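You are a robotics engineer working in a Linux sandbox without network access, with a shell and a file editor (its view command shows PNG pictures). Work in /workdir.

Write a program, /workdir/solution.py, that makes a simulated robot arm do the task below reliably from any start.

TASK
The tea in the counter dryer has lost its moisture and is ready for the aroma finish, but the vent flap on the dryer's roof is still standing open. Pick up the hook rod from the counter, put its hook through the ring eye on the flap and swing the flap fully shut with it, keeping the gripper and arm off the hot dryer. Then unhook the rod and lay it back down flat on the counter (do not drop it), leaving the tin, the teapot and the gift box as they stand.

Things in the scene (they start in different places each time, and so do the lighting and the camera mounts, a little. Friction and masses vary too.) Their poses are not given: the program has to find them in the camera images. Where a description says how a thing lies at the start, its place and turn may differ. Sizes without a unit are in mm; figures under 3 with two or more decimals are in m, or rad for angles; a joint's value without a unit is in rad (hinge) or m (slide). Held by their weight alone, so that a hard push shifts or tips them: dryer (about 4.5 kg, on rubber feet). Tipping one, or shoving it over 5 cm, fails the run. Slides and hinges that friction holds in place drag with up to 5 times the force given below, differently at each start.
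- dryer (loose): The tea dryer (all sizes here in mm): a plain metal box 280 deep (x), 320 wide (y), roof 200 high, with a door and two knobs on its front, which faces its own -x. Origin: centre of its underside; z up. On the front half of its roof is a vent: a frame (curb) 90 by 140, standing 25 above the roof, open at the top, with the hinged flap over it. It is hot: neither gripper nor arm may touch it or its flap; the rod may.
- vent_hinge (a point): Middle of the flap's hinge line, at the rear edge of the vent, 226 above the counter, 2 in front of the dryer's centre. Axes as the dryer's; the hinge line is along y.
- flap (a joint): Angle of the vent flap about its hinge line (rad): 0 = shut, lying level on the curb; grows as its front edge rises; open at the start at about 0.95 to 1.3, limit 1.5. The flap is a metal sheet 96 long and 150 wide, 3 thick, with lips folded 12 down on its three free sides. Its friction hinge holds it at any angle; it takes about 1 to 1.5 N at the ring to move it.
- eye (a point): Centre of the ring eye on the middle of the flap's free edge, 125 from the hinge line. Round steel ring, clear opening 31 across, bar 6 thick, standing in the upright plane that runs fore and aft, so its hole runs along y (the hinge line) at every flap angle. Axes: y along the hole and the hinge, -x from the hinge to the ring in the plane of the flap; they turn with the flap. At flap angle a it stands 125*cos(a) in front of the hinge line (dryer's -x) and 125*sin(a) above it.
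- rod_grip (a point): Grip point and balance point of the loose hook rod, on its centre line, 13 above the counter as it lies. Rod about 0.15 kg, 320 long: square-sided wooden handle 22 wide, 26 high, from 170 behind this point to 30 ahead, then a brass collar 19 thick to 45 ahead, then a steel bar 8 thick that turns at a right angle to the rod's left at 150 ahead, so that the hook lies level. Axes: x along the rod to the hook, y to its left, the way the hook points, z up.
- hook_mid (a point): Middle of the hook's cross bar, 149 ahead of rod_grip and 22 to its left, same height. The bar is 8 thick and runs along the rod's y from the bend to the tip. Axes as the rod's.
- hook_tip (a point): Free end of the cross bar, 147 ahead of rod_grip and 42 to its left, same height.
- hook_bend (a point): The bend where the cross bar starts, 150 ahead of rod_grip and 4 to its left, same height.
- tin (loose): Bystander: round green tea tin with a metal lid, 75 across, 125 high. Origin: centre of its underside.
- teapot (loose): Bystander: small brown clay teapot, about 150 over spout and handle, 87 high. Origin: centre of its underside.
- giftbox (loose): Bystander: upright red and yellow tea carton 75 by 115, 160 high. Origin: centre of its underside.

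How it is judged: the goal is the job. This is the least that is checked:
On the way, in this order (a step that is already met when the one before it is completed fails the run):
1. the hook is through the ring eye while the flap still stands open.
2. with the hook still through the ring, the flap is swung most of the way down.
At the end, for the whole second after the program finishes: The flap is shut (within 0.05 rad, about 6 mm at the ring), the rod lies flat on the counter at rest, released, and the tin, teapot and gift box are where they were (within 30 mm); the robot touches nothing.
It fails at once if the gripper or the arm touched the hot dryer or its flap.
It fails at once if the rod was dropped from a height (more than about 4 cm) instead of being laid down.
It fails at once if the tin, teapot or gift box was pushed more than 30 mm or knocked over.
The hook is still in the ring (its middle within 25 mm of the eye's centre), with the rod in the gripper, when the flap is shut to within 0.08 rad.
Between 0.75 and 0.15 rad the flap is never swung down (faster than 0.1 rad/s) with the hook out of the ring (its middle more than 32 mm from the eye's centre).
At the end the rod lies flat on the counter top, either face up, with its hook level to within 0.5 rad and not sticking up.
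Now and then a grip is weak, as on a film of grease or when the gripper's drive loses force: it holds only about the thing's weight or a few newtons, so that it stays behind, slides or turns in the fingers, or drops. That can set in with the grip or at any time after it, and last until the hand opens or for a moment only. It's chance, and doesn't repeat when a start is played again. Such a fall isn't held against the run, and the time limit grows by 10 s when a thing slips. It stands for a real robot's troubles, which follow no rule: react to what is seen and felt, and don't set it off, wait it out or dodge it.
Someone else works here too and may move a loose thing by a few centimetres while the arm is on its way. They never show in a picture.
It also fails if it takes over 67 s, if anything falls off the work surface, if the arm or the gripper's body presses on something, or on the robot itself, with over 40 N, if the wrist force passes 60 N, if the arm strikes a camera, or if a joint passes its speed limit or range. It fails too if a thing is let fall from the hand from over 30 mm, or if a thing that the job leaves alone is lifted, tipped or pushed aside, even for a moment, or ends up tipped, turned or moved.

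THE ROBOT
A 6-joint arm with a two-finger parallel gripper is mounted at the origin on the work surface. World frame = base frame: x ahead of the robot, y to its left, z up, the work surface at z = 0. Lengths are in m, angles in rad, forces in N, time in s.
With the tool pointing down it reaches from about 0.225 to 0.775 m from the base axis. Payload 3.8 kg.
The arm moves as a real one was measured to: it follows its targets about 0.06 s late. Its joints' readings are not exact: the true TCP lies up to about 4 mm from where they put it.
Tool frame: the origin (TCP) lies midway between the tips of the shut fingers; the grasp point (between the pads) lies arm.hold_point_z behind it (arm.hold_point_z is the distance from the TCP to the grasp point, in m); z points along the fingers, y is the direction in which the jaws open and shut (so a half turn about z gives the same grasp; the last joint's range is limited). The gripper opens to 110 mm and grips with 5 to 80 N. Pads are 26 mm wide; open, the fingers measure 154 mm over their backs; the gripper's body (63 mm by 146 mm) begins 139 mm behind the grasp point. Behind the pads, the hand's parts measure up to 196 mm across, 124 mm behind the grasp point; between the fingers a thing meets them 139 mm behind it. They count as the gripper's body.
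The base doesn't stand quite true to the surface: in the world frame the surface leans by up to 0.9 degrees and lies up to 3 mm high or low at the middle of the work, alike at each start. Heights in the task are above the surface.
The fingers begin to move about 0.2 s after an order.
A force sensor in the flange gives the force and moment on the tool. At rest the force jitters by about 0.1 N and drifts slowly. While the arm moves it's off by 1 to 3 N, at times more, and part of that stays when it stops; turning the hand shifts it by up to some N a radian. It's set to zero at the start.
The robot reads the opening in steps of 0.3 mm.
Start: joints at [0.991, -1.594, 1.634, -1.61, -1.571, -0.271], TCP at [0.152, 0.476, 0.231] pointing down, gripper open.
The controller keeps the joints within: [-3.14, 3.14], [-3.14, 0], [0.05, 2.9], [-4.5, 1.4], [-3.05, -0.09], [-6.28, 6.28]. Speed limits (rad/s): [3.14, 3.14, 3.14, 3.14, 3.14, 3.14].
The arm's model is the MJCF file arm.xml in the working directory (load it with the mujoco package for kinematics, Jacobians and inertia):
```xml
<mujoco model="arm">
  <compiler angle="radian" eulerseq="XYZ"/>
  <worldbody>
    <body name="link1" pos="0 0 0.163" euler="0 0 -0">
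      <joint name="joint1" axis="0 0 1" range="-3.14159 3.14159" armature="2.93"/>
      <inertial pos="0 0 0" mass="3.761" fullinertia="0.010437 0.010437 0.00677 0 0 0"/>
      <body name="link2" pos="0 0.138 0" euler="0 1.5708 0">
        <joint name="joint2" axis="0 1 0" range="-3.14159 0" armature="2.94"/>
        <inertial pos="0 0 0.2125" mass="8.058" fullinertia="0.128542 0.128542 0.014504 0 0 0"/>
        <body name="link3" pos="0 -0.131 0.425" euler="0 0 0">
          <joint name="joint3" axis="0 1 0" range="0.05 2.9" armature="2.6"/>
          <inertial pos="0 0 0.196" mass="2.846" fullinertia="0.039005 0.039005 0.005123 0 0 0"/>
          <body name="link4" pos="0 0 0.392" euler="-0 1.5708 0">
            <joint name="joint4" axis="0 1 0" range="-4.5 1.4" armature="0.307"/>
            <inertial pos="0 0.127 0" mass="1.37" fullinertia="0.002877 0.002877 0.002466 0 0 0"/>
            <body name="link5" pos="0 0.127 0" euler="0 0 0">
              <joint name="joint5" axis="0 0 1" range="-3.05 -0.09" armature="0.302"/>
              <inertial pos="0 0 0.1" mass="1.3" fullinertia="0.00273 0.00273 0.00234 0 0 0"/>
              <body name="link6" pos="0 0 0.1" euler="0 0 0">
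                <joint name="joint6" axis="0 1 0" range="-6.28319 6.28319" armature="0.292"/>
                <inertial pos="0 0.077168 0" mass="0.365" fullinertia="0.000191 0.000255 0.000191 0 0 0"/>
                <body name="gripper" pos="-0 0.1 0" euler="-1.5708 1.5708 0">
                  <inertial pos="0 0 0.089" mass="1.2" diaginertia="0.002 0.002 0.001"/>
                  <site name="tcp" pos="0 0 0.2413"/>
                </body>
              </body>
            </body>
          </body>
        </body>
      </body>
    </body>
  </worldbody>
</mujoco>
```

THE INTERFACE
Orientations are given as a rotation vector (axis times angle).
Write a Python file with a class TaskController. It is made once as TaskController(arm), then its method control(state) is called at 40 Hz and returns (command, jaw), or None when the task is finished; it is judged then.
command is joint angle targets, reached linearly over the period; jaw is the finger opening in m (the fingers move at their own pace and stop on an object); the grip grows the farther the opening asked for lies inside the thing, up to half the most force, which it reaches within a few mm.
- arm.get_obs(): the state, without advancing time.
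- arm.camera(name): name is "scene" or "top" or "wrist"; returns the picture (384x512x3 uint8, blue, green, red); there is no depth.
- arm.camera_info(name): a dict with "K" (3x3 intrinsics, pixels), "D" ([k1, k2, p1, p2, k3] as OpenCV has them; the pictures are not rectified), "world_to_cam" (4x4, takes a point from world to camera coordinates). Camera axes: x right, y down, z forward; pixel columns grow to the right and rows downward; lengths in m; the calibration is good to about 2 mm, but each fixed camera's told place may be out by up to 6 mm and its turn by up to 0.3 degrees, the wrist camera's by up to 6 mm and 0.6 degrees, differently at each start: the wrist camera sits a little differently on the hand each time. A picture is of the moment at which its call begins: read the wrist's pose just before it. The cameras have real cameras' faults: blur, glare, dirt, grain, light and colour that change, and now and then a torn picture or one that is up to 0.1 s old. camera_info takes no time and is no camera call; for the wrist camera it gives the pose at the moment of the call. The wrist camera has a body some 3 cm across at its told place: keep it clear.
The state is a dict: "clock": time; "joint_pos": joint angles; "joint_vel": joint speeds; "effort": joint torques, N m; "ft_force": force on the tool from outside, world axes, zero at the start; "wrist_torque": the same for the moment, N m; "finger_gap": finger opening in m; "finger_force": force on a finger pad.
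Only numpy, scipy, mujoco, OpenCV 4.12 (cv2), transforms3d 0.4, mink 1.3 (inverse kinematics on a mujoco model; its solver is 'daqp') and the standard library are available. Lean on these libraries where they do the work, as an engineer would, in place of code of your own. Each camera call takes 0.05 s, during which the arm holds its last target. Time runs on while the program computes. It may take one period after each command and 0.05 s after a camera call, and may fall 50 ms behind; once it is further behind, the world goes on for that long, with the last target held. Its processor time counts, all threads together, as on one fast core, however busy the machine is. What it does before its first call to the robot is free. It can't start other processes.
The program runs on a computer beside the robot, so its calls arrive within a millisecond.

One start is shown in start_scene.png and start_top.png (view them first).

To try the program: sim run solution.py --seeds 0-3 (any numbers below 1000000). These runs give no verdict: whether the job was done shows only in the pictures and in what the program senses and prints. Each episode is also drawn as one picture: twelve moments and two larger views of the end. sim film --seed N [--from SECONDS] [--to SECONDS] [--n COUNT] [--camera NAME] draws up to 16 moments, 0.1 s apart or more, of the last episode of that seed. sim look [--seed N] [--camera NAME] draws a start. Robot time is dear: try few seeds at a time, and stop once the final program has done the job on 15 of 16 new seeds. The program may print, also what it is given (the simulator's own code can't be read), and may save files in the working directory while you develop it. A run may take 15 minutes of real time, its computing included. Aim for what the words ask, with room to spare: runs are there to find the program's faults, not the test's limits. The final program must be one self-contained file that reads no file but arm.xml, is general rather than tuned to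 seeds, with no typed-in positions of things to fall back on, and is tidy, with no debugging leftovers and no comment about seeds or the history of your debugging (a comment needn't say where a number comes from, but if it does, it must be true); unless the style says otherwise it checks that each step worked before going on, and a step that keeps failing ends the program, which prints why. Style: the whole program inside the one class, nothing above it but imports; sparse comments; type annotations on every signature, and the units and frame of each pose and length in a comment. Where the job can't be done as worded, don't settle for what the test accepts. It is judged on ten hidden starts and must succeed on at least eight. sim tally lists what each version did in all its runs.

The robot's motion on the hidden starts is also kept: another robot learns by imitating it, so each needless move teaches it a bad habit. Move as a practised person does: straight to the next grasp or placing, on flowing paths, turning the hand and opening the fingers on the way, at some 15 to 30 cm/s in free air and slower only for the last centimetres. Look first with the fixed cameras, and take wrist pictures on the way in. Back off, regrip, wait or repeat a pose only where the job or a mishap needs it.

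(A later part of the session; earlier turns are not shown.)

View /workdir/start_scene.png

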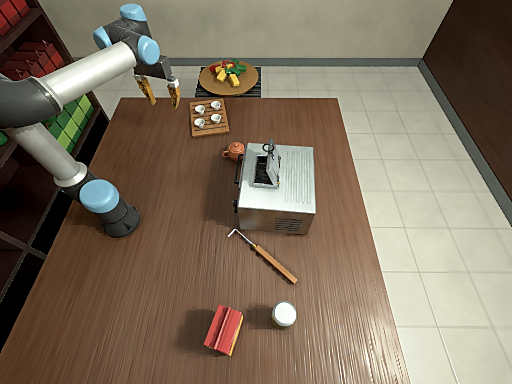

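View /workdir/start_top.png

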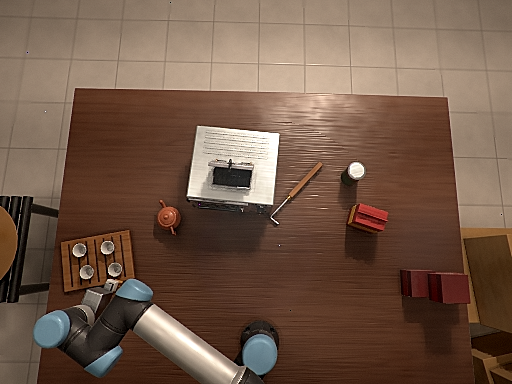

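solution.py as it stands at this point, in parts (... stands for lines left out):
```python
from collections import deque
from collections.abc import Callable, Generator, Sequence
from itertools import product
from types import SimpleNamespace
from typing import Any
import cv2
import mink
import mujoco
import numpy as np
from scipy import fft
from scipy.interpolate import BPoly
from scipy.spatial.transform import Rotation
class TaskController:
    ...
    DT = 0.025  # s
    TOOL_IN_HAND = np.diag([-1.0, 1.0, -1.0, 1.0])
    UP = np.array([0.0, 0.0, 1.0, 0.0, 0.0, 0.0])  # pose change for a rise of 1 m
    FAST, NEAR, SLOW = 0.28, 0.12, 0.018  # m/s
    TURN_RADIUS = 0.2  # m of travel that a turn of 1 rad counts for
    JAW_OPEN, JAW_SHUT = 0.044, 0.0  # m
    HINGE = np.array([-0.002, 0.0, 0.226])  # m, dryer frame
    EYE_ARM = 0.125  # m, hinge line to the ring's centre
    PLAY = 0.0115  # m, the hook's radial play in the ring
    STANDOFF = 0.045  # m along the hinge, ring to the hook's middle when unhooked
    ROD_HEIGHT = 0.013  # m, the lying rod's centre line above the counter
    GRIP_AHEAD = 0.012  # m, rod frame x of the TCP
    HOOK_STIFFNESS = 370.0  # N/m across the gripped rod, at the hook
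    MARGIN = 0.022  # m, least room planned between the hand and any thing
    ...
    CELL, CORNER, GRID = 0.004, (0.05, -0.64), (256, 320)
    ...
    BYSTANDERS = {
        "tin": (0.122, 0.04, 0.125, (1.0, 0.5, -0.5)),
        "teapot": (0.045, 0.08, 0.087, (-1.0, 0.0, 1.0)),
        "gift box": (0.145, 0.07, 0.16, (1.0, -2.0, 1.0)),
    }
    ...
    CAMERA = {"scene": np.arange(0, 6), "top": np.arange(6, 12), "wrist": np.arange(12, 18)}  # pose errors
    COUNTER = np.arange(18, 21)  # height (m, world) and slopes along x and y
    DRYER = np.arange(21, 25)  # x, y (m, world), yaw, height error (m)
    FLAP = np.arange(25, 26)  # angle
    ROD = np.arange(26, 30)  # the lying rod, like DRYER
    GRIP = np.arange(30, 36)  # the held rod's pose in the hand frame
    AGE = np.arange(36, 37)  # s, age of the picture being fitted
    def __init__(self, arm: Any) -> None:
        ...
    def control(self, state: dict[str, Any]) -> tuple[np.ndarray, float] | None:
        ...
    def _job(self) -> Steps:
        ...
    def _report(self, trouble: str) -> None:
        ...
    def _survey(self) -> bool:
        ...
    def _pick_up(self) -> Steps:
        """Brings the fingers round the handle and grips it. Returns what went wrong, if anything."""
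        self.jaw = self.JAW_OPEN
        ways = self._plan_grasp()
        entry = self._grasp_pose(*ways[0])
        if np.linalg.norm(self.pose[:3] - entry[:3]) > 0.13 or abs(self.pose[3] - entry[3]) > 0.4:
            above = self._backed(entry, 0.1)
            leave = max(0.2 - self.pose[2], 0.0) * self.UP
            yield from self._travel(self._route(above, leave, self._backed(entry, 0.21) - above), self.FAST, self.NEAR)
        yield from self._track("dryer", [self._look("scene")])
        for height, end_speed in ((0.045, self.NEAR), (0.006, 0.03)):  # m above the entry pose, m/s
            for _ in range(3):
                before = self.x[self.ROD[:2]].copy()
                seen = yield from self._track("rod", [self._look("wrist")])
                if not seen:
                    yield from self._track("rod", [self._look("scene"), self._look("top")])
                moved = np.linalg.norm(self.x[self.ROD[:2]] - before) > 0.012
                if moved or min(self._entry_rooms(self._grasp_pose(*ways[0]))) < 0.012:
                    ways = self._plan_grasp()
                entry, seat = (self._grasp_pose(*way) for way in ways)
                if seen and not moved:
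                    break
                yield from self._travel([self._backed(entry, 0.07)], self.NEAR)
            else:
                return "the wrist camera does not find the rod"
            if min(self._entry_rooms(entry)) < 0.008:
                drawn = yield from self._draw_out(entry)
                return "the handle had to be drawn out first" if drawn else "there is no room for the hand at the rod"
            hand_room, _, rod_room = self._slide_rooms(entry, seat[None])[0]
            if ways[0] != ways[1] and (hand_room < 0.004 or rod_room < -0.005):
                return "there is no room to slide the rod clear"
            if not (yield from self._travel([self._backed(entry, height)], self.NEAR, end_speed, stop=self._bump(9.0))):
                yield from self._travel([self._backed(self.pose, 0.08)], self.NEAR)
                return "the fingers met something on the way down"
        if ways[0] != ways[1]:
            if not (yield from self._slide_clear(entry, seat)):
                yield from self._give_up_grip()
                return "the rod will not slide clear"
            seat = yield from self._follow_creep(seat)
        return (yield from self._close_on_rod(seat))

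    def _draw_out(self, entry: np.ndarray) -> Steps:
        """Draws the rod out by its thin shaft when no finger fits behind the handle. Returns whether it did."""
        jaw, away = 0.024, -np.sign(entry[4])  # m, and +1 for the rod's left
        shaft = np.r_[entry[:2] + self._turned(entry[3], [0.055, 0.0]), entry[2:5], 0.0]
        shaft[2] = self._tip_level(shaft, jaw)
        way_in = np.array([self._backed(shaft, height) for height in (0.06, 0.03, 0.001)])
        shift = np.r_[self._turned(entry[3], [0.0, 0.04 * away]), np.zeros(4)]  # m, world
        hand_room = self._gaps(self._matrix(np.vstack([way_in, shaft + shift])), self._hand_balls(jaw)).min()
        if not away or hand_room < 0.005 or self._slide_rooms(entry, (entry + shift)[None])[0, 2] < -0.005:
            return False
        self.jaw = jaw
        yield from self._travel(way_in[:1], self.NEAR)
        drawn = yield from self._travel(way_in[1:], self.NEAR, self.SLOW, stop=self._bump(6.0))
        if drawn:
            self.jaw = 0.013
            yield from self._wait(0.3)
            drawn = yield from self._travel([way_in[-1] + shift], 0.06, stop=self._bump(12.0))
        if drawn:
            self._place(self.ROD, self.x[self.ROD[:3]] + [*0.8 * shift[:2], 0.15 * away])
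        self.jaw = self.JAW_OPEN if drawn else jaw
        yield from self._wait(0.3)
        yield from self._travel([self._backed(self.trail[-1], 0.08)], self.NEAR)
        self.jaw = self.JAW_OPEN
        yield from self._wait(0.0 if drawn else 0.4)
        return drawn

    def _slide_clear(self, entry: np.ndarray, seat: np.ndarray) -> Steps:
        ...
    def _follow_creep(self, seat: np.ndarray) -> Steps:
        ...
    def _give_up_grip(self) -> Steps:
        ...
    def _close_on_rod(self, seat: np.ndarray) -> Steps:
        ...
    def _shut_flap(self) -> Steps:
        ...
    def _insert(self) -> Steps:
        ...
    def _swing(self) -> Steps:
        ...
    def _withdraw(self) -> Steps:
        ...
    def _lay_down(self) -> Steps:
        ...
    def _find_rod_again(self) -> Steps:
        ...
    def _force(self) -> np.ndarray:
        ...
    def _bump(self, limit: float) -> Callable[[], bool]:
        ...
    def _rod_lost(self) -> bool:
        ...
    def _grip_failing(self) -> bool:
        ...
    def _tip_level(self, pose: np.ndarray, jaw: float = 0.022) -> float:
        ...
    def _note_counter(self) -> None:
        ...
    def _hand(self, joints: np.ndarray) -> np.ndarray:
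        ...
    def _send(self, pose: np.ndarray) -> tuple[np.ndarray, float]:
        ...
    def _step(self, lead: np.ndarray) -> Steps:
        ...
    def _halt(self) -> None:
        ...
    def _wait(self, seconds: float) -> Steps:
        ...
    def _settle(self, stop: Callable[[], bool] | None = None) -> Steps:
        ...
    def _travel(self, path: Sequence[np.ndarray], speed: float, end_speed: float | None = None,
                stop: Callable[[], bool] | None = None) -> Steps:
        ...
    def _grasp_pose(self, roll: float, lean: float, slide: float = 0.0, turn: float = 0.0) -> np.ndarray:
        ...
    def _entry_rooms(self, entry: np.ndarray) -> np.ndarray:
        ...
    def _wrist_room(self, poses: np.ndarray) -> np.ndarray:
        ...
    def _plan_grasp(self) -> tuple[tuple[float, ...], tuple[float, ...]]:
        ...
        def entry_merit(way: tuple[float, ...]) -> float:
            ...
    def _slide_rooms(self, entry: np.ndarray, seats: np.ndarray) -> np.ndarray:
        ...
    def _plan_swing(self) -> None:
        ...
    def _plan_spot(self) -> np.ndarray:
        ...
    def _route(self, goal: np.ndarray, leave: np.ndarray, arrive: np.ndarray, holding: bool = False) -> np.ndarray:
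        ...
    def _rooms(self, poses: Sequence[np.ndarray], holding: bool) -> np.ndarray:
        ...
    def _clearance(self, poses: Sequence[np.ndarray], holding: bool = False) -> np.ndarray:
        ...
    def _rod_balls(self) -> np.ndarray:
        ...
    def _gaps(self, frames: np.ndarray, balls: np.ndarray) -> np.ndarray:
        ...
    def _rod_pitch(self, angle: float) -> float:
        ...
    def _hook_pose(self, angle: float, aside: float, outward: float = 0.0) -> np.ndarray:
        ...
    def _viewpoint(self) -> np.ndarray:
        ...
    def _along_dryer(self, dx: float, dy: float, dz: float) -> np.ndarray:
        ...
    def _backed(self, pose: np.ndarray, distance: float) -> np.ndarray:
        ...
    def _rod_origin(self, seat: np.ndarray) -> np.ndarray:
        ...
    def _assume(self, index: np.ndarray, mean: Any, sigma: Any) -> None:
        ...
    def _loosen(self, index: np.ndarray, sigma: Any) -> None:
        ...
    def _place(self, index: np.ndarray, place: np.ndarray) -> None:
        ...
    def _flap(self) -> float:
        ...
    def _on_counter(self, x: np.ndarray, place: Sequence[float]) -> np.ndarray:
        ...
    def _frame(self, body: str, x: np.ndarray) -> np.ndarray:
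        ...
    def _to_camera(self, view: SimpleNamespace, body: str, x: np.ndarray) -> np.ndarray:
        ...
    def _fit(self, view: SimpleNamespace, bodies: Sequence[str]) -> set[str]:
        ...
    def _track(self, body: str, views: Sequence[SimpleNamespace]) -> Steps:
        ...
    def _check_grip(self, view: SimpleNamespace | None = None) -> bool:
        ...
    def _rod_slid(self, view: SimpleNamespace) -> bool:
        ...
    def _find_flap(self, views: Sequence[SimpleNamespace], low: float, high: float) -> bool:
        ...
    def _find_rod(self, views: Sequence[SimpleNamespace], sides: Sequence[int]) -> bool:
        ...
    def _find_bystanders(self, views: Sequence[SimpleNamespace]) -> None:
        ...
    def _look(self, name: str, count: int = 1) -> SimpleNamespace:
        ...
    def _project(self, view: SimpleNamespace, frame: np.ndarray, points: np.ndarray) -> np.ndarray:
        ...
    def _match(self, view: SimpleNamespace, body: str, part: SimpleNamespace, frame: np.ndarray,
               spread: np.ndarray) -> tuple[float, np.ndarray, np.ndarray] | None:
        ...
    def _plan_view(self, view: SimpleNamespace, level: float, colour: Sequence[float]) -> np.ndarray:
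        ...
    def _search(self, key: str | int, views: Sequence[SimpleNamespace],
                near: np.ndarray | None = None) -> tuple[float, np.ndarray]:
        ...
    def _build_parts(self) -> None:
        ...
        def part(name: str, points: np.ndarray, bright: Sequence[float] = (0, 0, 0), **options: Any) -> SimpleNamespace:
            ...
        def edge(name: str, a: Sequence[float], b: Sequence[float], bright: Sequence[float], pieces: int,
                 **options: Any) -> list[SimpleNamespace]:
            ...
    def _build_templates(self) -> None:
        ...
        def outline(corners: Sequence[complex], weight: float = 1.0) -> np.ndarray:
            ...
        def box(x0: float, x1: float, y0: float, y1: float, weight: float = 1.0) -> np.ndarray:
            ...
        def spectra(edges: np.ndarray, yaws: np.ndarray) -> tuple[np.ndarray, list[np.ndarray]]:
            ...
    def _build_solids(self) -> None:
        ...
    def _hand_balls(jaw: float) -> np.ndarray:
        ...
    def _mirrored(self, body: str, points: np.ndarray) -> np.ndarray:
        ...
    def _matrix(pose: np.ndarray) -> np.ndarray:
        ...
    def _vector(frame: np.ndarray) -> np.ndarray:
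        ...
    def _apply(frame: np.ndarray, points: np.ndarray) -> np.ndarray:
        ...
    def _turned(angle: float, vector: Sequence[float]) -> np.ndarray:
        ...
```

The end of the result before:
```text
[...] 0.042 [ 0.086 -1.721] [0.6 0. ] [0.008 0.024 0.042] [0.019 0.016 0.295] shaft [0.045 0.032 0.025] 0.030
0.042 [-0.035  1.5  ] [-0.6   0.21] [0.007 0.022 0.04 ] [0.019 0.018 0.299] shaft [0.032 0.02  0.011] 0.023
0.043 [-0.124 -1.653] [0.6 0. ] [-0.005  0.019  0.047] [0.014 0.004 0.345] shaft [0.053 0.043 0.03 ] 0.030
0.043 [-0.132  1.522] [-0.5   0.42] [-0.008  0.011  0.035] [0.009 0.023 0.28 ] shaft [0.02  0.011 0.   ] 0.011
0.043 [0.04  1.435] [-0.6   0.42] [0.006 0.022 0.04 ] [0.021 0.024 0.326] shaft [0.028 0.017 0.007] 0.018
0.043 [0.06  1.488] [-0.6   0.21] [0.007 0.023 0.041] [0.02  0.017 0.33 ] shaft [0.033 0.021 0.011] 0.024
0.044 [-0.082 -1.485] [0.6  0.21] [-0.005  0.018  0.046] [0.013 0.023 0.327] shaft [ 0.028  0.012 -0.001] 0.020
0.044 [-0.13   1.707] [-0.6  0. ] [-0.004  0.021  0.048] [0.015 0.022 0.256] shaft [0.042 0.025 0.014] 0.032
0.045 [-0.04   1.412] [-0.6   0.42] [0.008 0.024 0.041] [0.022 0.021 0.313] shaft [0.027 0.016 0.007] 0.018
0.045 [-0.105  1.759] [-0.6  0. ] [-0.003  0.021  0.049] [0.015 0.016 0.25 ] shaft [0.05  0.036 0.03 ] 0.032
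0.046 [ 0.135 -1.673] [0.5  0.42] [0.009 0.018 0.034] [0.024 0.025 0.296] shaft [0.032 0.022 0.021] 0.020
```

```bash
cd /workdir && python - <<'E'
s=open('solution.py').read()
def rep(a,b):
    global s
    assert s.count(a)==1,a
    s=s.replace(a,b)
rep("min(self._entry_rooms(entry)) < 0.008","min(self._entry_rooms(entry)) < 0.006")
rep('''        self.jaw = self.JAW_OPEN if drawn else jaw
        yield from self._wait(0.3)
        yield from self._travel([self._backed(self.trail[-1], 0.08)], self.NEAR)
        self.jaw = self.JAW_OPEN
        yield from self._wait(0.0 if drawn else 0.4)
''','''        self.jaw = jaw
        yield from self._wait(0.2)
        yield from self._travel([self._backed(self.trail[-1], 0.03)], self.NEAR)
        self.jaw = self.JAW_OPEN
        yield from self._travel([self._backed(self.trail[-1], 0.06)], self.NEAR)
''')
open('solution.py','w').write(s)
E
python scratch/mk.py; sim run dbg.py --seeds 404; sim tally | tail -2; python - <<'E'
import pickle,numpy as np
np.set_printoptions(precision=3,suppress=True,linewidth=200)
r=pickle.load(open('/workdir/data/r_7512.pkl','rb'));L=r['log']
for l in [l for l in L if 3<l['clock']<13][::6]:print(round(l['clock'],2),l['tag'][-30:],l['cmd'],np.array(l['ft_force']).round(1),round(l['finger_force'],1),round(l['finger_gap'],4))
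for q in r['fits']:
    if 'rod' in q['bodies']:print(round(q['t'],2),q['x0'][26:29],q['x'][26:29],q['seen'])
E
sim film --seed 404 --from 3.6 --to 11.1 --n 16 --camera wrist | tee /tmp/o; cp $(grep -o '/workdir.*png' /tmp/o) pics/z.png
```

View /workdir/pics/z.png

```text
seed 404: ran (25.45 s, 0.17 s of it while the program computed)
  peaks (forces smoothed over 0.04 s; joint_speed as a share of its limit): {'wrist_N': 12.65, 'joint_speed': 0.61}; upsets: ['rod was moved 27 mm at 2.3 s']
  printed:
    Mishap at 7.4 s: the handle had to be drawn out first.
    Done: the flap is shut and the rod lies on the counter.
    data/r_7512.pkl flap0 1.21 end 0.017 
seed 404 drawn, picture: /workdir/pics/film_101_404.png
1 run
version 21, dbg.py: 1 runs, on seeds 404; peak wrist force 13 N, highest fall 0 mm, largest shift of a thing to be left alone 0 mm
The program as it stands hasn't run.
3.02 _pick_up/_travel/_step [ 0.5    0.047  0.092  1.635 -0.6   -0.352] [ 2.   0.8 -0.6] 0.0 0.0439
3.17 _pick_up/_travel/_step [ 0.509  0.045  0.086  1.632 -0.6   -0.263] [ 1.1  1.1 -0.3] 0.0 0.0439
3.33 _pick_up/_travel/_step [ 0.518  0.042  0.08   1.628 -0.6   -0.173] [ 1.6 -0.1  0.7] 0.0 0.0439
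3.48 _pick_up/_travel/_step [ 0.526  0.04   0.074  1.625 -0.6   -0.083] [1.5 1.  0.6] 0.0 0.0439
3.67 ick_up/_draw_out/_travel/_step [ 0.533  0.039  0.069  1.623 -0.6   -0.013] [1.3 0.5 0.2] 0.0 0.0439
3.83 ick_up/_draw_out/_travel/_step [ 0.535  0.051  0.065  1.624 -0.6   -0.   ] [ 2.1 -0.7  0.8] 0.0 0.0352
3.98 ick_up/_draw_out/_travel/_step [ 0.534  0.068  0.061  1.627 -0.6    0.   ] [ 2.  -0.3  0.4] 0.0 0.0243
4.12 ick_up/_draw_out/_travel/_step [ 0.535  0.084  0.057  1.629 -0.6    0.   ] [2.5 0.5 0.6] 0.0 0.024
4.28 ick_up/_draw_out/_travel/_step [ 0.54   0.09   0.048  1.63  -0.6    0.   ] [0.7 0.4 1.2] 0.0 0.024
4.42 ick_up/_draw_out/_travel/_step [ 0.548  0.091  0.036  1.63  -0.6    0.   ] [ 1.9  0.4 -0.2] 0.0 0.024
4.58 ick_up/_draw_out/_travel/_step [ 0.554  0.091  0.028  1.63  -0.6    0.   ] [1.5 0.1 0. ] 0.0 0.024
4.72 ick_up/_draw_out/_travel/_step [ 0.558  0.092  0.022  1.63  -0.6    0.   ] [ 2.6 -0.7  0.9] 0.0 0.024
4.88 ick_up/_draw_out/_travel/_step [ 0.56   0.092  0.018  1.63  -0.6    0.   ] [ 2.  -0.1  0.7] 0.0 0.024
5.03 ick_up/_draw_out/_travel/_step [ 0.562  0.092  0.016  1.63  -0.6    0.   ] [ 1.3 -0.2  0.1] 0.0 0.024
5.17 ick_up/_draw_out/_travel/_step [ 0.564  0.092  0.013  1.63  -0.6    0.   ] [ 1.6 -0.   0.7] 0.0 0.024
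5.33 ick_up/_draw_out/_travel/_step [ 0.565  0.092  0.011  1.63  -0.6    0.   ] [1.8 0.3 0.2] 0.0 0.024
5.47 _pick_up/_draw_out/_wait/_step [ 0.567  0.092  0.009  1.63  -0.6    0.   ] [ 2.  -0.1  0.1] 0.0 0.024
5.62 _pick_up/_draw_out/_wait/_step [ 0.567  0.092  0.008  1.63  -0.6    0.   ] [ 1.9  0.6 -0. ] 0.0 0.024
5.78 ick_up/_draw_out/_travel/_step [ 0.567  0.092  0.008  1.63  -0.6    0.   ] [ 2.2 -0.1  0.3] 0.0 0.0135
5.92 ick_up/_draw_out/_travel/_step [ 0.563  0.092  0.008  1.63  -0.6    0.   ] [2.7 0.1 0.6] 0.0 0.0132
6.08 ick_up/_draw_out/_travel/_step [ 0.555  0.091  0.008  1.63  -0.6    0.   ] [ 2.6 -0.2 -0.4] 0.1 0.0128
6.22 ick_up/_draw_out/_travel/_step [ 0.546  0.091  0.008  1.63  -0.6    0.   ] [ 2.5 -0.   0.4] 0.0 0.0128
6.38 ick_up/_draw_out/_travel/_step [ 0.537  0.09   0.008  1.63  -0.6    0.   ] [3.6 0.  0.6] 0.1 0.0128
6.53 _pick_up/_draw_out/_wait/_step [ 0.529  0.09   0.008  1.63  -0.6    0.   ] [ 2.9 -0.1  0.6] 0.1 0.0128
6.67 ick_up/_draw_out/_travel/_step [ 0.527  0.09   0.009  1.63  -0.6    0.   ] [ 2.1 -0.2 -0.2] 0.0 0.0213
6.83 ick_up/_draw_out/_travel/_step [ 0.521  0.089  0.017  1.63  -0.6    0.   ] [ 3.  -0.4 -0.8] 0.0 0.024
6.97 ick_up/_draw_out/_travel/_step [ 0.512  0.089  0.031  1.63  -0.6    0.   ] [ 2.5 -0.3  0.1] 0.0 0.024
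7.12 ick_up/_draw_out/_travel/_step [ 0.503  0.088  0.044  1.63  -0.6    0.   ] [ 2.4 -0.5 -0.7] 0.0 0.0328
7.28 ick_up/_draw_out/_travel/_step [ 0.493  0.088  0.059  1.63  -0.6    0.   ] [ 2.6  1.  -0.1] 0.0 0.0436
7.42 _find_rod_again/_settle/_step [ 0.483  0.087  0.073  1.63  -0.6    0.   ] [ 2.3  0.  -0.4] 0.0 0.0439
7.58 _find_rod_again/_settle/_step [ 0.477  0.087  0.082  1.63  -0.6    0.   ] [ 1.4 -0.   0.7] 0.0 0.0439
7.88 _pick_up/_travel/_step [ 0.477  0.087  0.082  1.63  -0.6    0.   ] [ 1.9 -0.5  0.1] 0.0 0.0439
8.03 _pick_up/_travel/_step [ 0.479  0.084  0.081  1.643 -0.6    0.   ] [1.2 0.4 0.7] 0.0 0.0439
8.18 _pick_up/_travel/_step [ 0.488  0.073  0.074  1.692 -0.6    0.   ] [1.5 1.  0.7] 0.0 0.0439
8.32 _pick_up/_travel/_step [ 0.499  0.06   0.067  1.749 -0.6    0.   ] [2.1 0.2 0.7] 0.0 0.0439
8.47 _pick_up/_travel/_step [ 0.509  0.048  0.06   1.806 -0.6    0.   ] [ 1.   0.8 -0.6] 0.0 0.0439
8.68 _pick_up/_travel/_step [ 0.52   0.035  0.052  1.862 -0.6    0.   ] [0.6 2.  0.9] 0.0 0.0439
8.82 _pick_up/_travel/_step [ 0.528  0.029  0.045  1.895 -0.6    0.   ] [ 1.7 -0.6  0.3] 0.0 0.0439
8.97 _pick_up/_travel/_step [ 0.534  0.03   0.037  1.898 -0.6    0.   ] [2.1 0.1 0.5] 0.0 0.0439
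9.12 _pick_up/_travel/_step [ 0.538  0.032  0.029  1.897 -0.6    0.   ] [1.6 0.1 0.4] 0.0 0.0439
9.28 _pick_up/_travel/_step [ 0.541  0.033  0.024  1.896 -0.6    0.   ] [2.4 0.6 0.5] 0.0 0.0439
9.43 _pick_up/_travel/_step [ 0.544  0.034  0.021  1.896 -0.6    0.   ] [1.7 0.2 0.8] 0.0 0.0439
9.57 _up/_slide_clear/_travel/_step [ 0.546  0.035  0.017  1.895 -0.6    0.   ] [2.3 0.2 0.6] 0.0 0.0439
9.72 _up/_slide_clear/_travel/_step [ 0.548  0.035  0.014  1.895 -0.6   -0.   ] [2.3 0.2 0.4] 0.0 0.0412
9.88 _up/_slide_clear/_travel/_step [ 0.548  0.035  0.013  1.887 -0.591 -0.006] [ 1.9  0.2 -0.1] 0.0 0.0362
10.03 _up/_slide_clear/_travel/_step [ 0.545  0.034  0.012  1.854 -0.559 -0.029] [2.3 1.  0.4] 0.0 0.0358
10.18 _up/_slide_clear/_travel/_step [ 0.541  0.033  0.012  1.816 -0.521 -0.055] [ 2.1  1.1 -0.3] 0.1 0.0358
10.32 _up/_slide_clear/_travel/_step [ 0.537  0.032  0.011  1.779 -0.484 -0.081] [2.4 1.2 1.2] 0.5 0.0358
10.47 _up/_slide_clear/_travel/_step [ 0.532  0.03   0.011  1.741 -0.446 -0.108] [1.7 1.  0.8] 0.4 0.0348
10.62 _up/_slide_clear/_travel/_step [ 0.528  0.029  0.011  1.704 -0.409 -0.134] [2.5 1.  0.9] 0.4 0.0348
10.78 _up/_slide_clear/_travel/_step [ 0.524  0.027  0.011  1.667 -0.371 -0.16 ] [2.4 1.  1.1] 0.3 0.0338
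10.93 _up/_slide_clear/_travel/_step [ 0.52   0.026  0.01   1.629 -0.333 -0.187] [2.7 0.8 1.3] 0.7 0.0335
11.07 _up/_slide_clear/_travel/_step [ 0.516  0.025  0.01   1.592 -0.296 -0.213] [2.  1.2 0.6] 0.5 0.0335
11.22 _up/_slide_clear/_travel/_step [ 0.512  0.023  0.01   1.554 -0.259 -0.239] [1.8 0.9 0.2] 1.1 0.0318
11.38 _up/_slide_clear/_travel/_step [ 0.508  0.022  0.009  1.516 -0.221 -0.265] [ 2.6  0.5 -0.2] 0.4 0.0318
11.53 _up/_slide_clear/_travel/_step [ 0.504  0.021  0.009  1.479 -0.184 -0.291] [1.9 0.9 0.3] 0.6 0.0318
11.68 _up/_slide_clear/_travel/_step [ 0.5    0.019  0.009  1.441 -0.146 -0.318] [1.9 0.3 0.1] 0.2 0.0297
11.82 _up/_slide_clear/_travel/_step [ 0.496  0.018  0.009  1.405 -0.109 -0.343] [ 1.5  1.  -0.1] 0.2 0.0297
11.97 _up/_slide_clear/_travel/_step [ 0.492  0.017  0.008  1.374 -0.079 -0.365] [1.3 0.4 1.5] 2.0 0.0284
12.12 _up/_slide_clear/_travel/_step [ 0.489  0.016  0.008  1.345 -0.05  -0.385] [ 0.8  1.1 -0.3] 0.1 0.0274
12.28 k_up/_follow_creep/_wait/_step [ 0.486  0.015  0.008  1.317 -0.022 -0.405] [ 1.2  1.1 -0.2] 0.2 0.0274
12.43 k_up/_follow_creep/_wait/_step [ 0.484  0.014  0.008  1.298 -0.002 -0.418] [ 1.7  0.9 -0.5] 0.4 0.0274
12.62 up/_follow_creep/_travel/_step [ 0.484  0.014  0.008  1.295  0.    -0.42 ] [ 1.1  0.8 -0.3] 0.0 0.0429
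12.78 up/_close_on_rod/_travel/_step [ 0.483  0.011  0.007  1.295  0.    -0.42 ] [ 1.3  1.8 -0.8] 0.0 0.0439
12.93 up/_close_on_rod/_travel/_step [ 0.482  0.009  0.006  1.295  0.    -0.42 ] [ 0.9  1.1 -0.1] 0.0 0.0439
0.0 [0.55  0.04  1.623] [0.55  0.041 1.637] {'hook', 'shaft', 'collar', 'handle', 'end'}
0.0 [0.55  0.041 1.637] [0.55  0.041 1.637] {'hook', 'shaft', 'collar', 'handle', 'end'}
2.77 [0.574 0.028 1.623] [0.575 0.027 1.622] {'collar', 'handle', 'hook', 'shaft'}
2.77 [0.55  0.041 1.637] [0.55  0.041 1.637] set()
3.58 [0.575 0.027 1.622] [0.572 0.025 1.63 ] {'collar', 'handle', 'hook', 'shaft'}
7.72 [0.55  0.024 1.885] [0.554 0.024 1.895] {'collar', 'handle', 'hook', 'shaft'}
7.72 [0.54  0.023 1.78 ] [0.55  0.023 1.866] {'collar', 'handle', 'hook', 'shaft'}
7.88 [0.554 0.024 1.895] [0.554 0.024 1.899] {'collar', 'handle', 'hook', 'shaft'}
8.68 [0.554 0.024 1.899] [0.554 0.025 1.895] {'collar', 'handle', 'hook', 'shaft'}
12.53 [0.481 0.002 1.295] [ 0.485 -0.005  1.509] {'collar', 'handle', 'hook', 'shaft'}
24.15 [ 0.39  -0.048  0.733] [ 0.391 -0.048  0.734] {'collar', 'handle', 'hook', 'shaft'}
24.15 [ 0.39  -0.048  0.634] [ 0.389 -0.048  0.672] {'collar', 'handle'}
picture: /workdir/pics/part_5_404.png
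```

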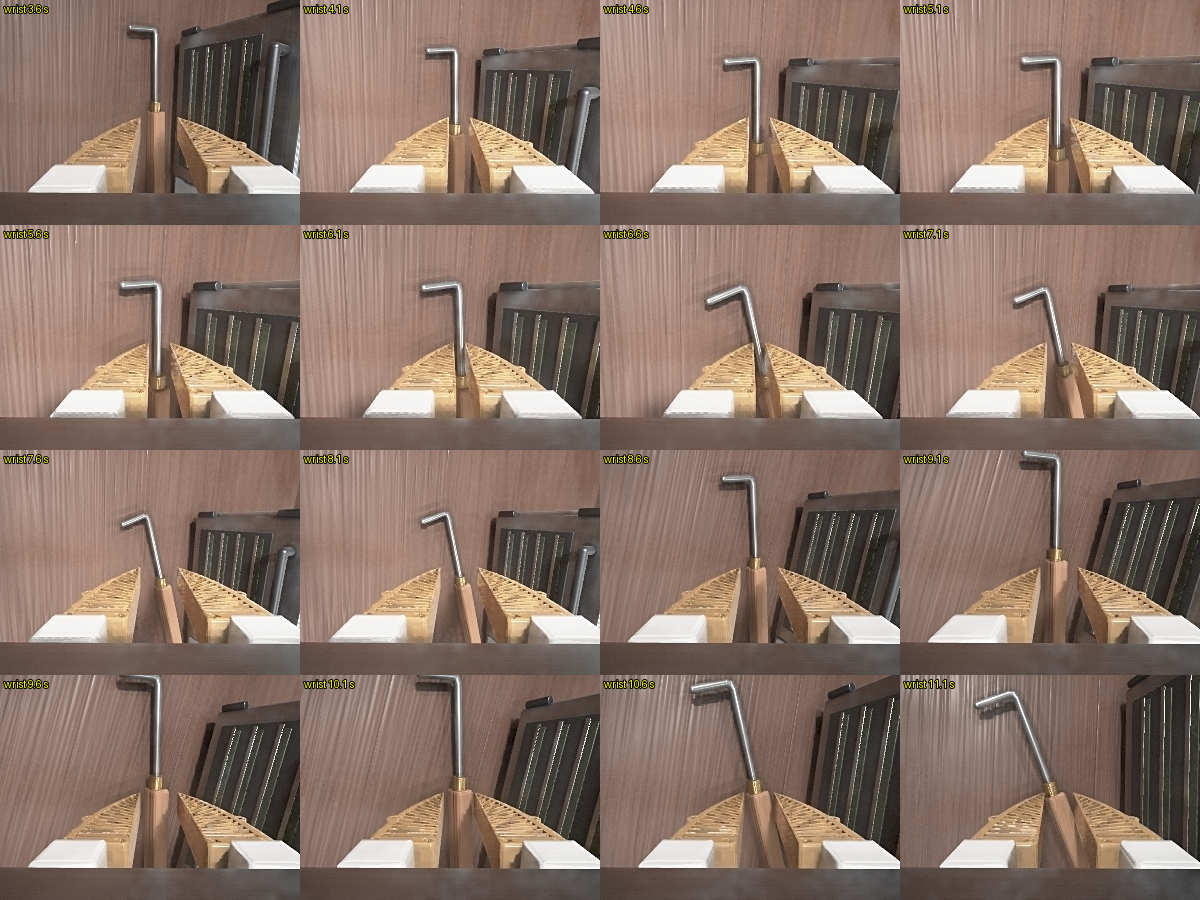

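```bash
cd /workdir && sed -i 's/\[\*0.8 \* shift\[:2\], 0.15 \* away\]/[*shift[:2] \/ 2, 0.25 * away]/' solution.py && sed -n '152,262p' solution.py && awk 'length>120' solution.py; sim run solution.py --seeds 500-507 | grep -v drawn; sim tally | tail -1
```

```text
    def _pick_up(self) -> Steps:
        """Brings the fingers round the handle and grips it. Returns what went wrong, if anything."""
        self.jaw = self.JAW_OPEN
        ways = self._plan_grasp()
        entry = self._grasp_pose(*ways[0])
        if np.linalg.norm(self.pose[:3] - entry[:3]) > 0.13 or abs(self.pose[3] - entry[3]) > 0.4:
            above = self._backed(entry, 0.1)
            leave = max(0.2 - self.pose[2], 0.0) * self.UP
            yield from self._travel(self._route(above, leave, self._backed(entry, 0.21) - above), self.FAST, self.NEAR)
        yield from self._track("dryer", [self._look("scene")])
        for height, end_speed in ((0.045, self.NEAR), (0.006, 0.03)):  # m above the entry pose, m/s
            for _ in range(3):
                before = self.x[self.ROD[:2]].copy()
                seen = yield from self._track("rod", [self._look("wrist")])
                if not seen:
                    yield from self._track("rod", [self._look("scene"), self._look("top")])
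                moved = np.linalg.norm(self.x[self.ROD[:2]] - before) > 0.012
                if moved or min(self._entry_rooms(self._grasp_pose(*ways[0]))) < 0.012:
                    ways = self._plan_grasp()
                entry, seat = (self._grasp_pose(*way) for way in ways)
                if seen and not moved:
                    break
                yield from self._travel([self._backed(entry, 0.07)], self.NEAR)
            else:
                return "the wrist camera does not find the rod"
            if min(self._entry_rooms(entry)) < 0.006:
                drawn = yield from self._draw_out(entry)
                return "the handle had to be drawn out first" if drawn else "there is no room for the hand at the rod"
            hand_room, _, rod_room = self._slide_rooms(entry, seat[None])[0]
            if ways[0] != ways[1] and (hand_room < 0.004 or rod_room < -0.005):
                return "there is no room to slide the rod clear"
            if not (yield from self._travel([self._backed(entry, height)], self.NEAR, end_speed, stop=self._bump(9.0))):
                yield from self._travel([self._backed(self.pose, 0.08)], self.NEAR)
                return "the fingers met something on the way down"
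        if ways[0] != ways[1]:
            if not (yield from self._slide_clear(entry, seat)):
                yield from self._give_up_grip()
                return "the rod will not slide clear"
            seat = yield from self._follow_creep(seat)
        return (yield from self._close_on_rod(seat))

    def _draw_out(self, entry: np.ndarray) -> Steps:
        """Draws the rod out by its thin shaft when no finger fits behind the handle. Returns whether it did."""
        jaw, away = 0.024, -np.sign(entry[4])  # m, and +1 for the rod's left
        shaft = np.r_[entry[:2] + self._turned(entry[3], [0.055, 0.0]), entry[2:5], 0.0]
        shaft[2] = self._tip_level(shaft, jaw)
        way_in = np.array([self._backed(shaft, height) for height in (0.06, 0.03, 0.001)])
        shift = np.r_[self._turned(entry[3], [0.0, 0.04 * away]), np.zeros(4)]  # m, world
        hand_room = self._gaps(self._matrix(np.vstack([way_in, shaft + shift])), self._hand_balls(jaw)).min()
        if not away or hand_room < 0.005 or self._slide_rooms(entry, (entry + shift)[None])[0, 2] < -0.005:
            return False
        self.jaw = jaw
        yield from self._travel(way_in[:1], self.NEAR)
        drawn = yield from self._travel(way_in[1:], self.NEAR, self.SLOW, stop=self._bump(6.0))
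        if drawn:
            self.jaw = 0.013
            yield from self._wait(0.3)
            drawn = yield from self._travel([way_in[-1] + shift], 0.06, stop=self._bump(12.0))
        if drawn:
            self._place(self.ROD, self.x[self.ROD[:3]] + [*shift[:2] / 2, 0.25 * away])
        self.jaw = jaw
        yield from self._wait(0.2)
        yield from self._travel([self._backed(self.trail[-1], 0.03)], self.NEAR)
        self.jaw = self.JAW_OPEN
        yield from self._travel([self._backed(self.trail[-1], 0.06)], self.NEAR)
        return drawn

    def _slide_clear(self, entry: np.ndarray, seat: np.ndarray) -> Steps:
        """Draws the rod over the counter, the jaws narrowing as the hand rights itself but never pinching."""
        bump = self._bump(12.0)
        stages = np.linspace(self._backed(entry, 0.002), seat + 0.004 * self.UP, 7)
        for stage, speed in zip(stages, (self.SLOW, 0.08, 0.08, 0.08, 0.08, 0.08, 0.06)):
            roll = abs(self.trail[-1][4])
            self.jaw = 0.022 * np.cos(roll) + 0.026 * np.sin(roll) + 0.003  # m, the handle's width and some play
            if not (yield from self._travel([stage], speed, stop=bump)):
                return False
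        return True

    def _follow_creep(self, seat: np.ndarray) -> Steps:
        """Moves along the handle by as much as it crept between the loose jaws. Returns the new seat."""
        self.jaw = self.JAW_OPEN
        yield from self._wait(0.25)
        expected = self._rod_origin(self.pose)
        self._assume(self.ROD, [*expected, self.pose[3], 0.0], [0.01, 0.01, 0.15, 0.001])
        if "collar" in self._fit(self._look("wrist"), ["rod"]):
            creep = self._turned(-self.pose[3], self.x[self.ROD[:2]] - expected)[0]  # m, hand frame x
            seat = np.r_[seat[:2] + self._turned(seat[3], [np.clip(creep, -0.03, 0.03), 0.0]), seat[2:]]
            yield from self._travel([seat + 0.004 * self.UP], 0.06, stop=self._bump(12.0))
        return seat

    def _give_up_grip(self) -> Steps:
        self.jaw = self.JAW_OPEN
        self.pose = self._vector(self._hand(self.state["joint_pos"]))
        self._halt()
        yield from self._wait(0.4)
        yield from self._travel([self._backed(self.pose, 0.07)], self.NEAR)

    def _close_on_rod(self, seat: np.ndarray) -> Steps:
        """Feels for the counter and grips just above it. Returns what went wrong, if anything."""
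        touched = not (yield from self._travel([seat - 0.012 * self.UP], self.SLOW, stop=self._bump(2.5)))
        self.jaw = self.JAW_SHUT
        if touched:
            self._note_counter()
        seat[2] = self._tip_level(seat) + 0.001
        self.pose[2] = seat[2]
        self._halt()
        bump = self._bump(22.0)
        for _ in range(24):
            if min(self.pad_forces) > 20.0 or bump():
                break
            yield from self._step(seat)
seed 500: ran (19.42 s, 0.15 s of it while the program computed)
  peaks (forces smoothed over 0.04 s; joint_speed as a share of its limit): {'wrist_N': 9.63, 'joint_speed': 0.64}; upsets: ['rod was moved 22 mm at 1.9 s']
  printed:
    Done: the flap is shut and the rod lies on the counter.
seed 501: ran (17.52 s, 0.15 s of it while the program computed)
  peaks (forces smoothed over 0.04 s; joint_speed as a share of its limit): {'wrist_N': 17.16, 'joint_speed': 0.75}
  printed:
    Done: the flap is shut and the rod lies on the counter.
seed 502: ran (20.02 s, 0.19 s of it while the program computed)
  peaks (forces smoothed over 0.04 s; joint_speed as a share of its limit): {'wrist_N': 14.16, 'joint_speed': 0.72}; upsets: ['rod was moved 20 mm at 2.6 s']
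  printed:
    Done: the flap is shut and the rod lies on the counter.
seed 503: ran (19.31 s, 0.18 s of it while the program computed)
  peaks (forces smoothed over 0.04 s; joint_speed as a share of its limit): {'wrist_N': 8.98, 'joint_speed': 0.75}
  printed:
    Done: the flap is shut and the rod lies on the counter.
seed 504: ran (17.82 s, 0.14 s of it while the program computed)
  peaks (forces smoothed over 0.04 s; joint_speed as a share of its limit): {'wrist_N': 11.67, 'joint_speed': 0.54}
  printed:
    Done: the flap is shut and the rod lies on the counter.
seed 505: ran (17.61 s, 0.13 s of it while the program computed)
  peaks (forces smoothed over 0.04 s; joint_speed as a share of its limit): {'wrist_N': 10.5, 'joint_speed': 0.43}
  printed:
    Done: the flap is shut and the rod lies on the counter.
seed 506: ran (18.77 s, 0.17 s of it while the program computed)
  peaks (forces smoothed over 0.04 s; joint_speed as a share of its limit): {'wrist_N': 14.35, 'joint_speed': 0.71}; upsets: ['rod was moved 34 mm at 2.4 s']
  printed:
    Done: the flap is shut and the rod lies on the counter.
seed 507: ran (23.05 s, 0.17 s of it while the program computed)
  peaks (forces smoothed over 0.04 s; joint_speed as a share of its limit): {'wrist_N': 7.78, 'joint_speed': 0.34}
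  printed:
    Mishap at 7.1 s: the grip gave way on lifting.
    Done: the flap is shut and the rod lies on the counter.
8 run
version 22, solution.py as it stands: 8 runs, on seeds 500-507; peak wrist force 17 N, highest fall 0 mm, largest shift of a thing to be left alone 0 mm
```

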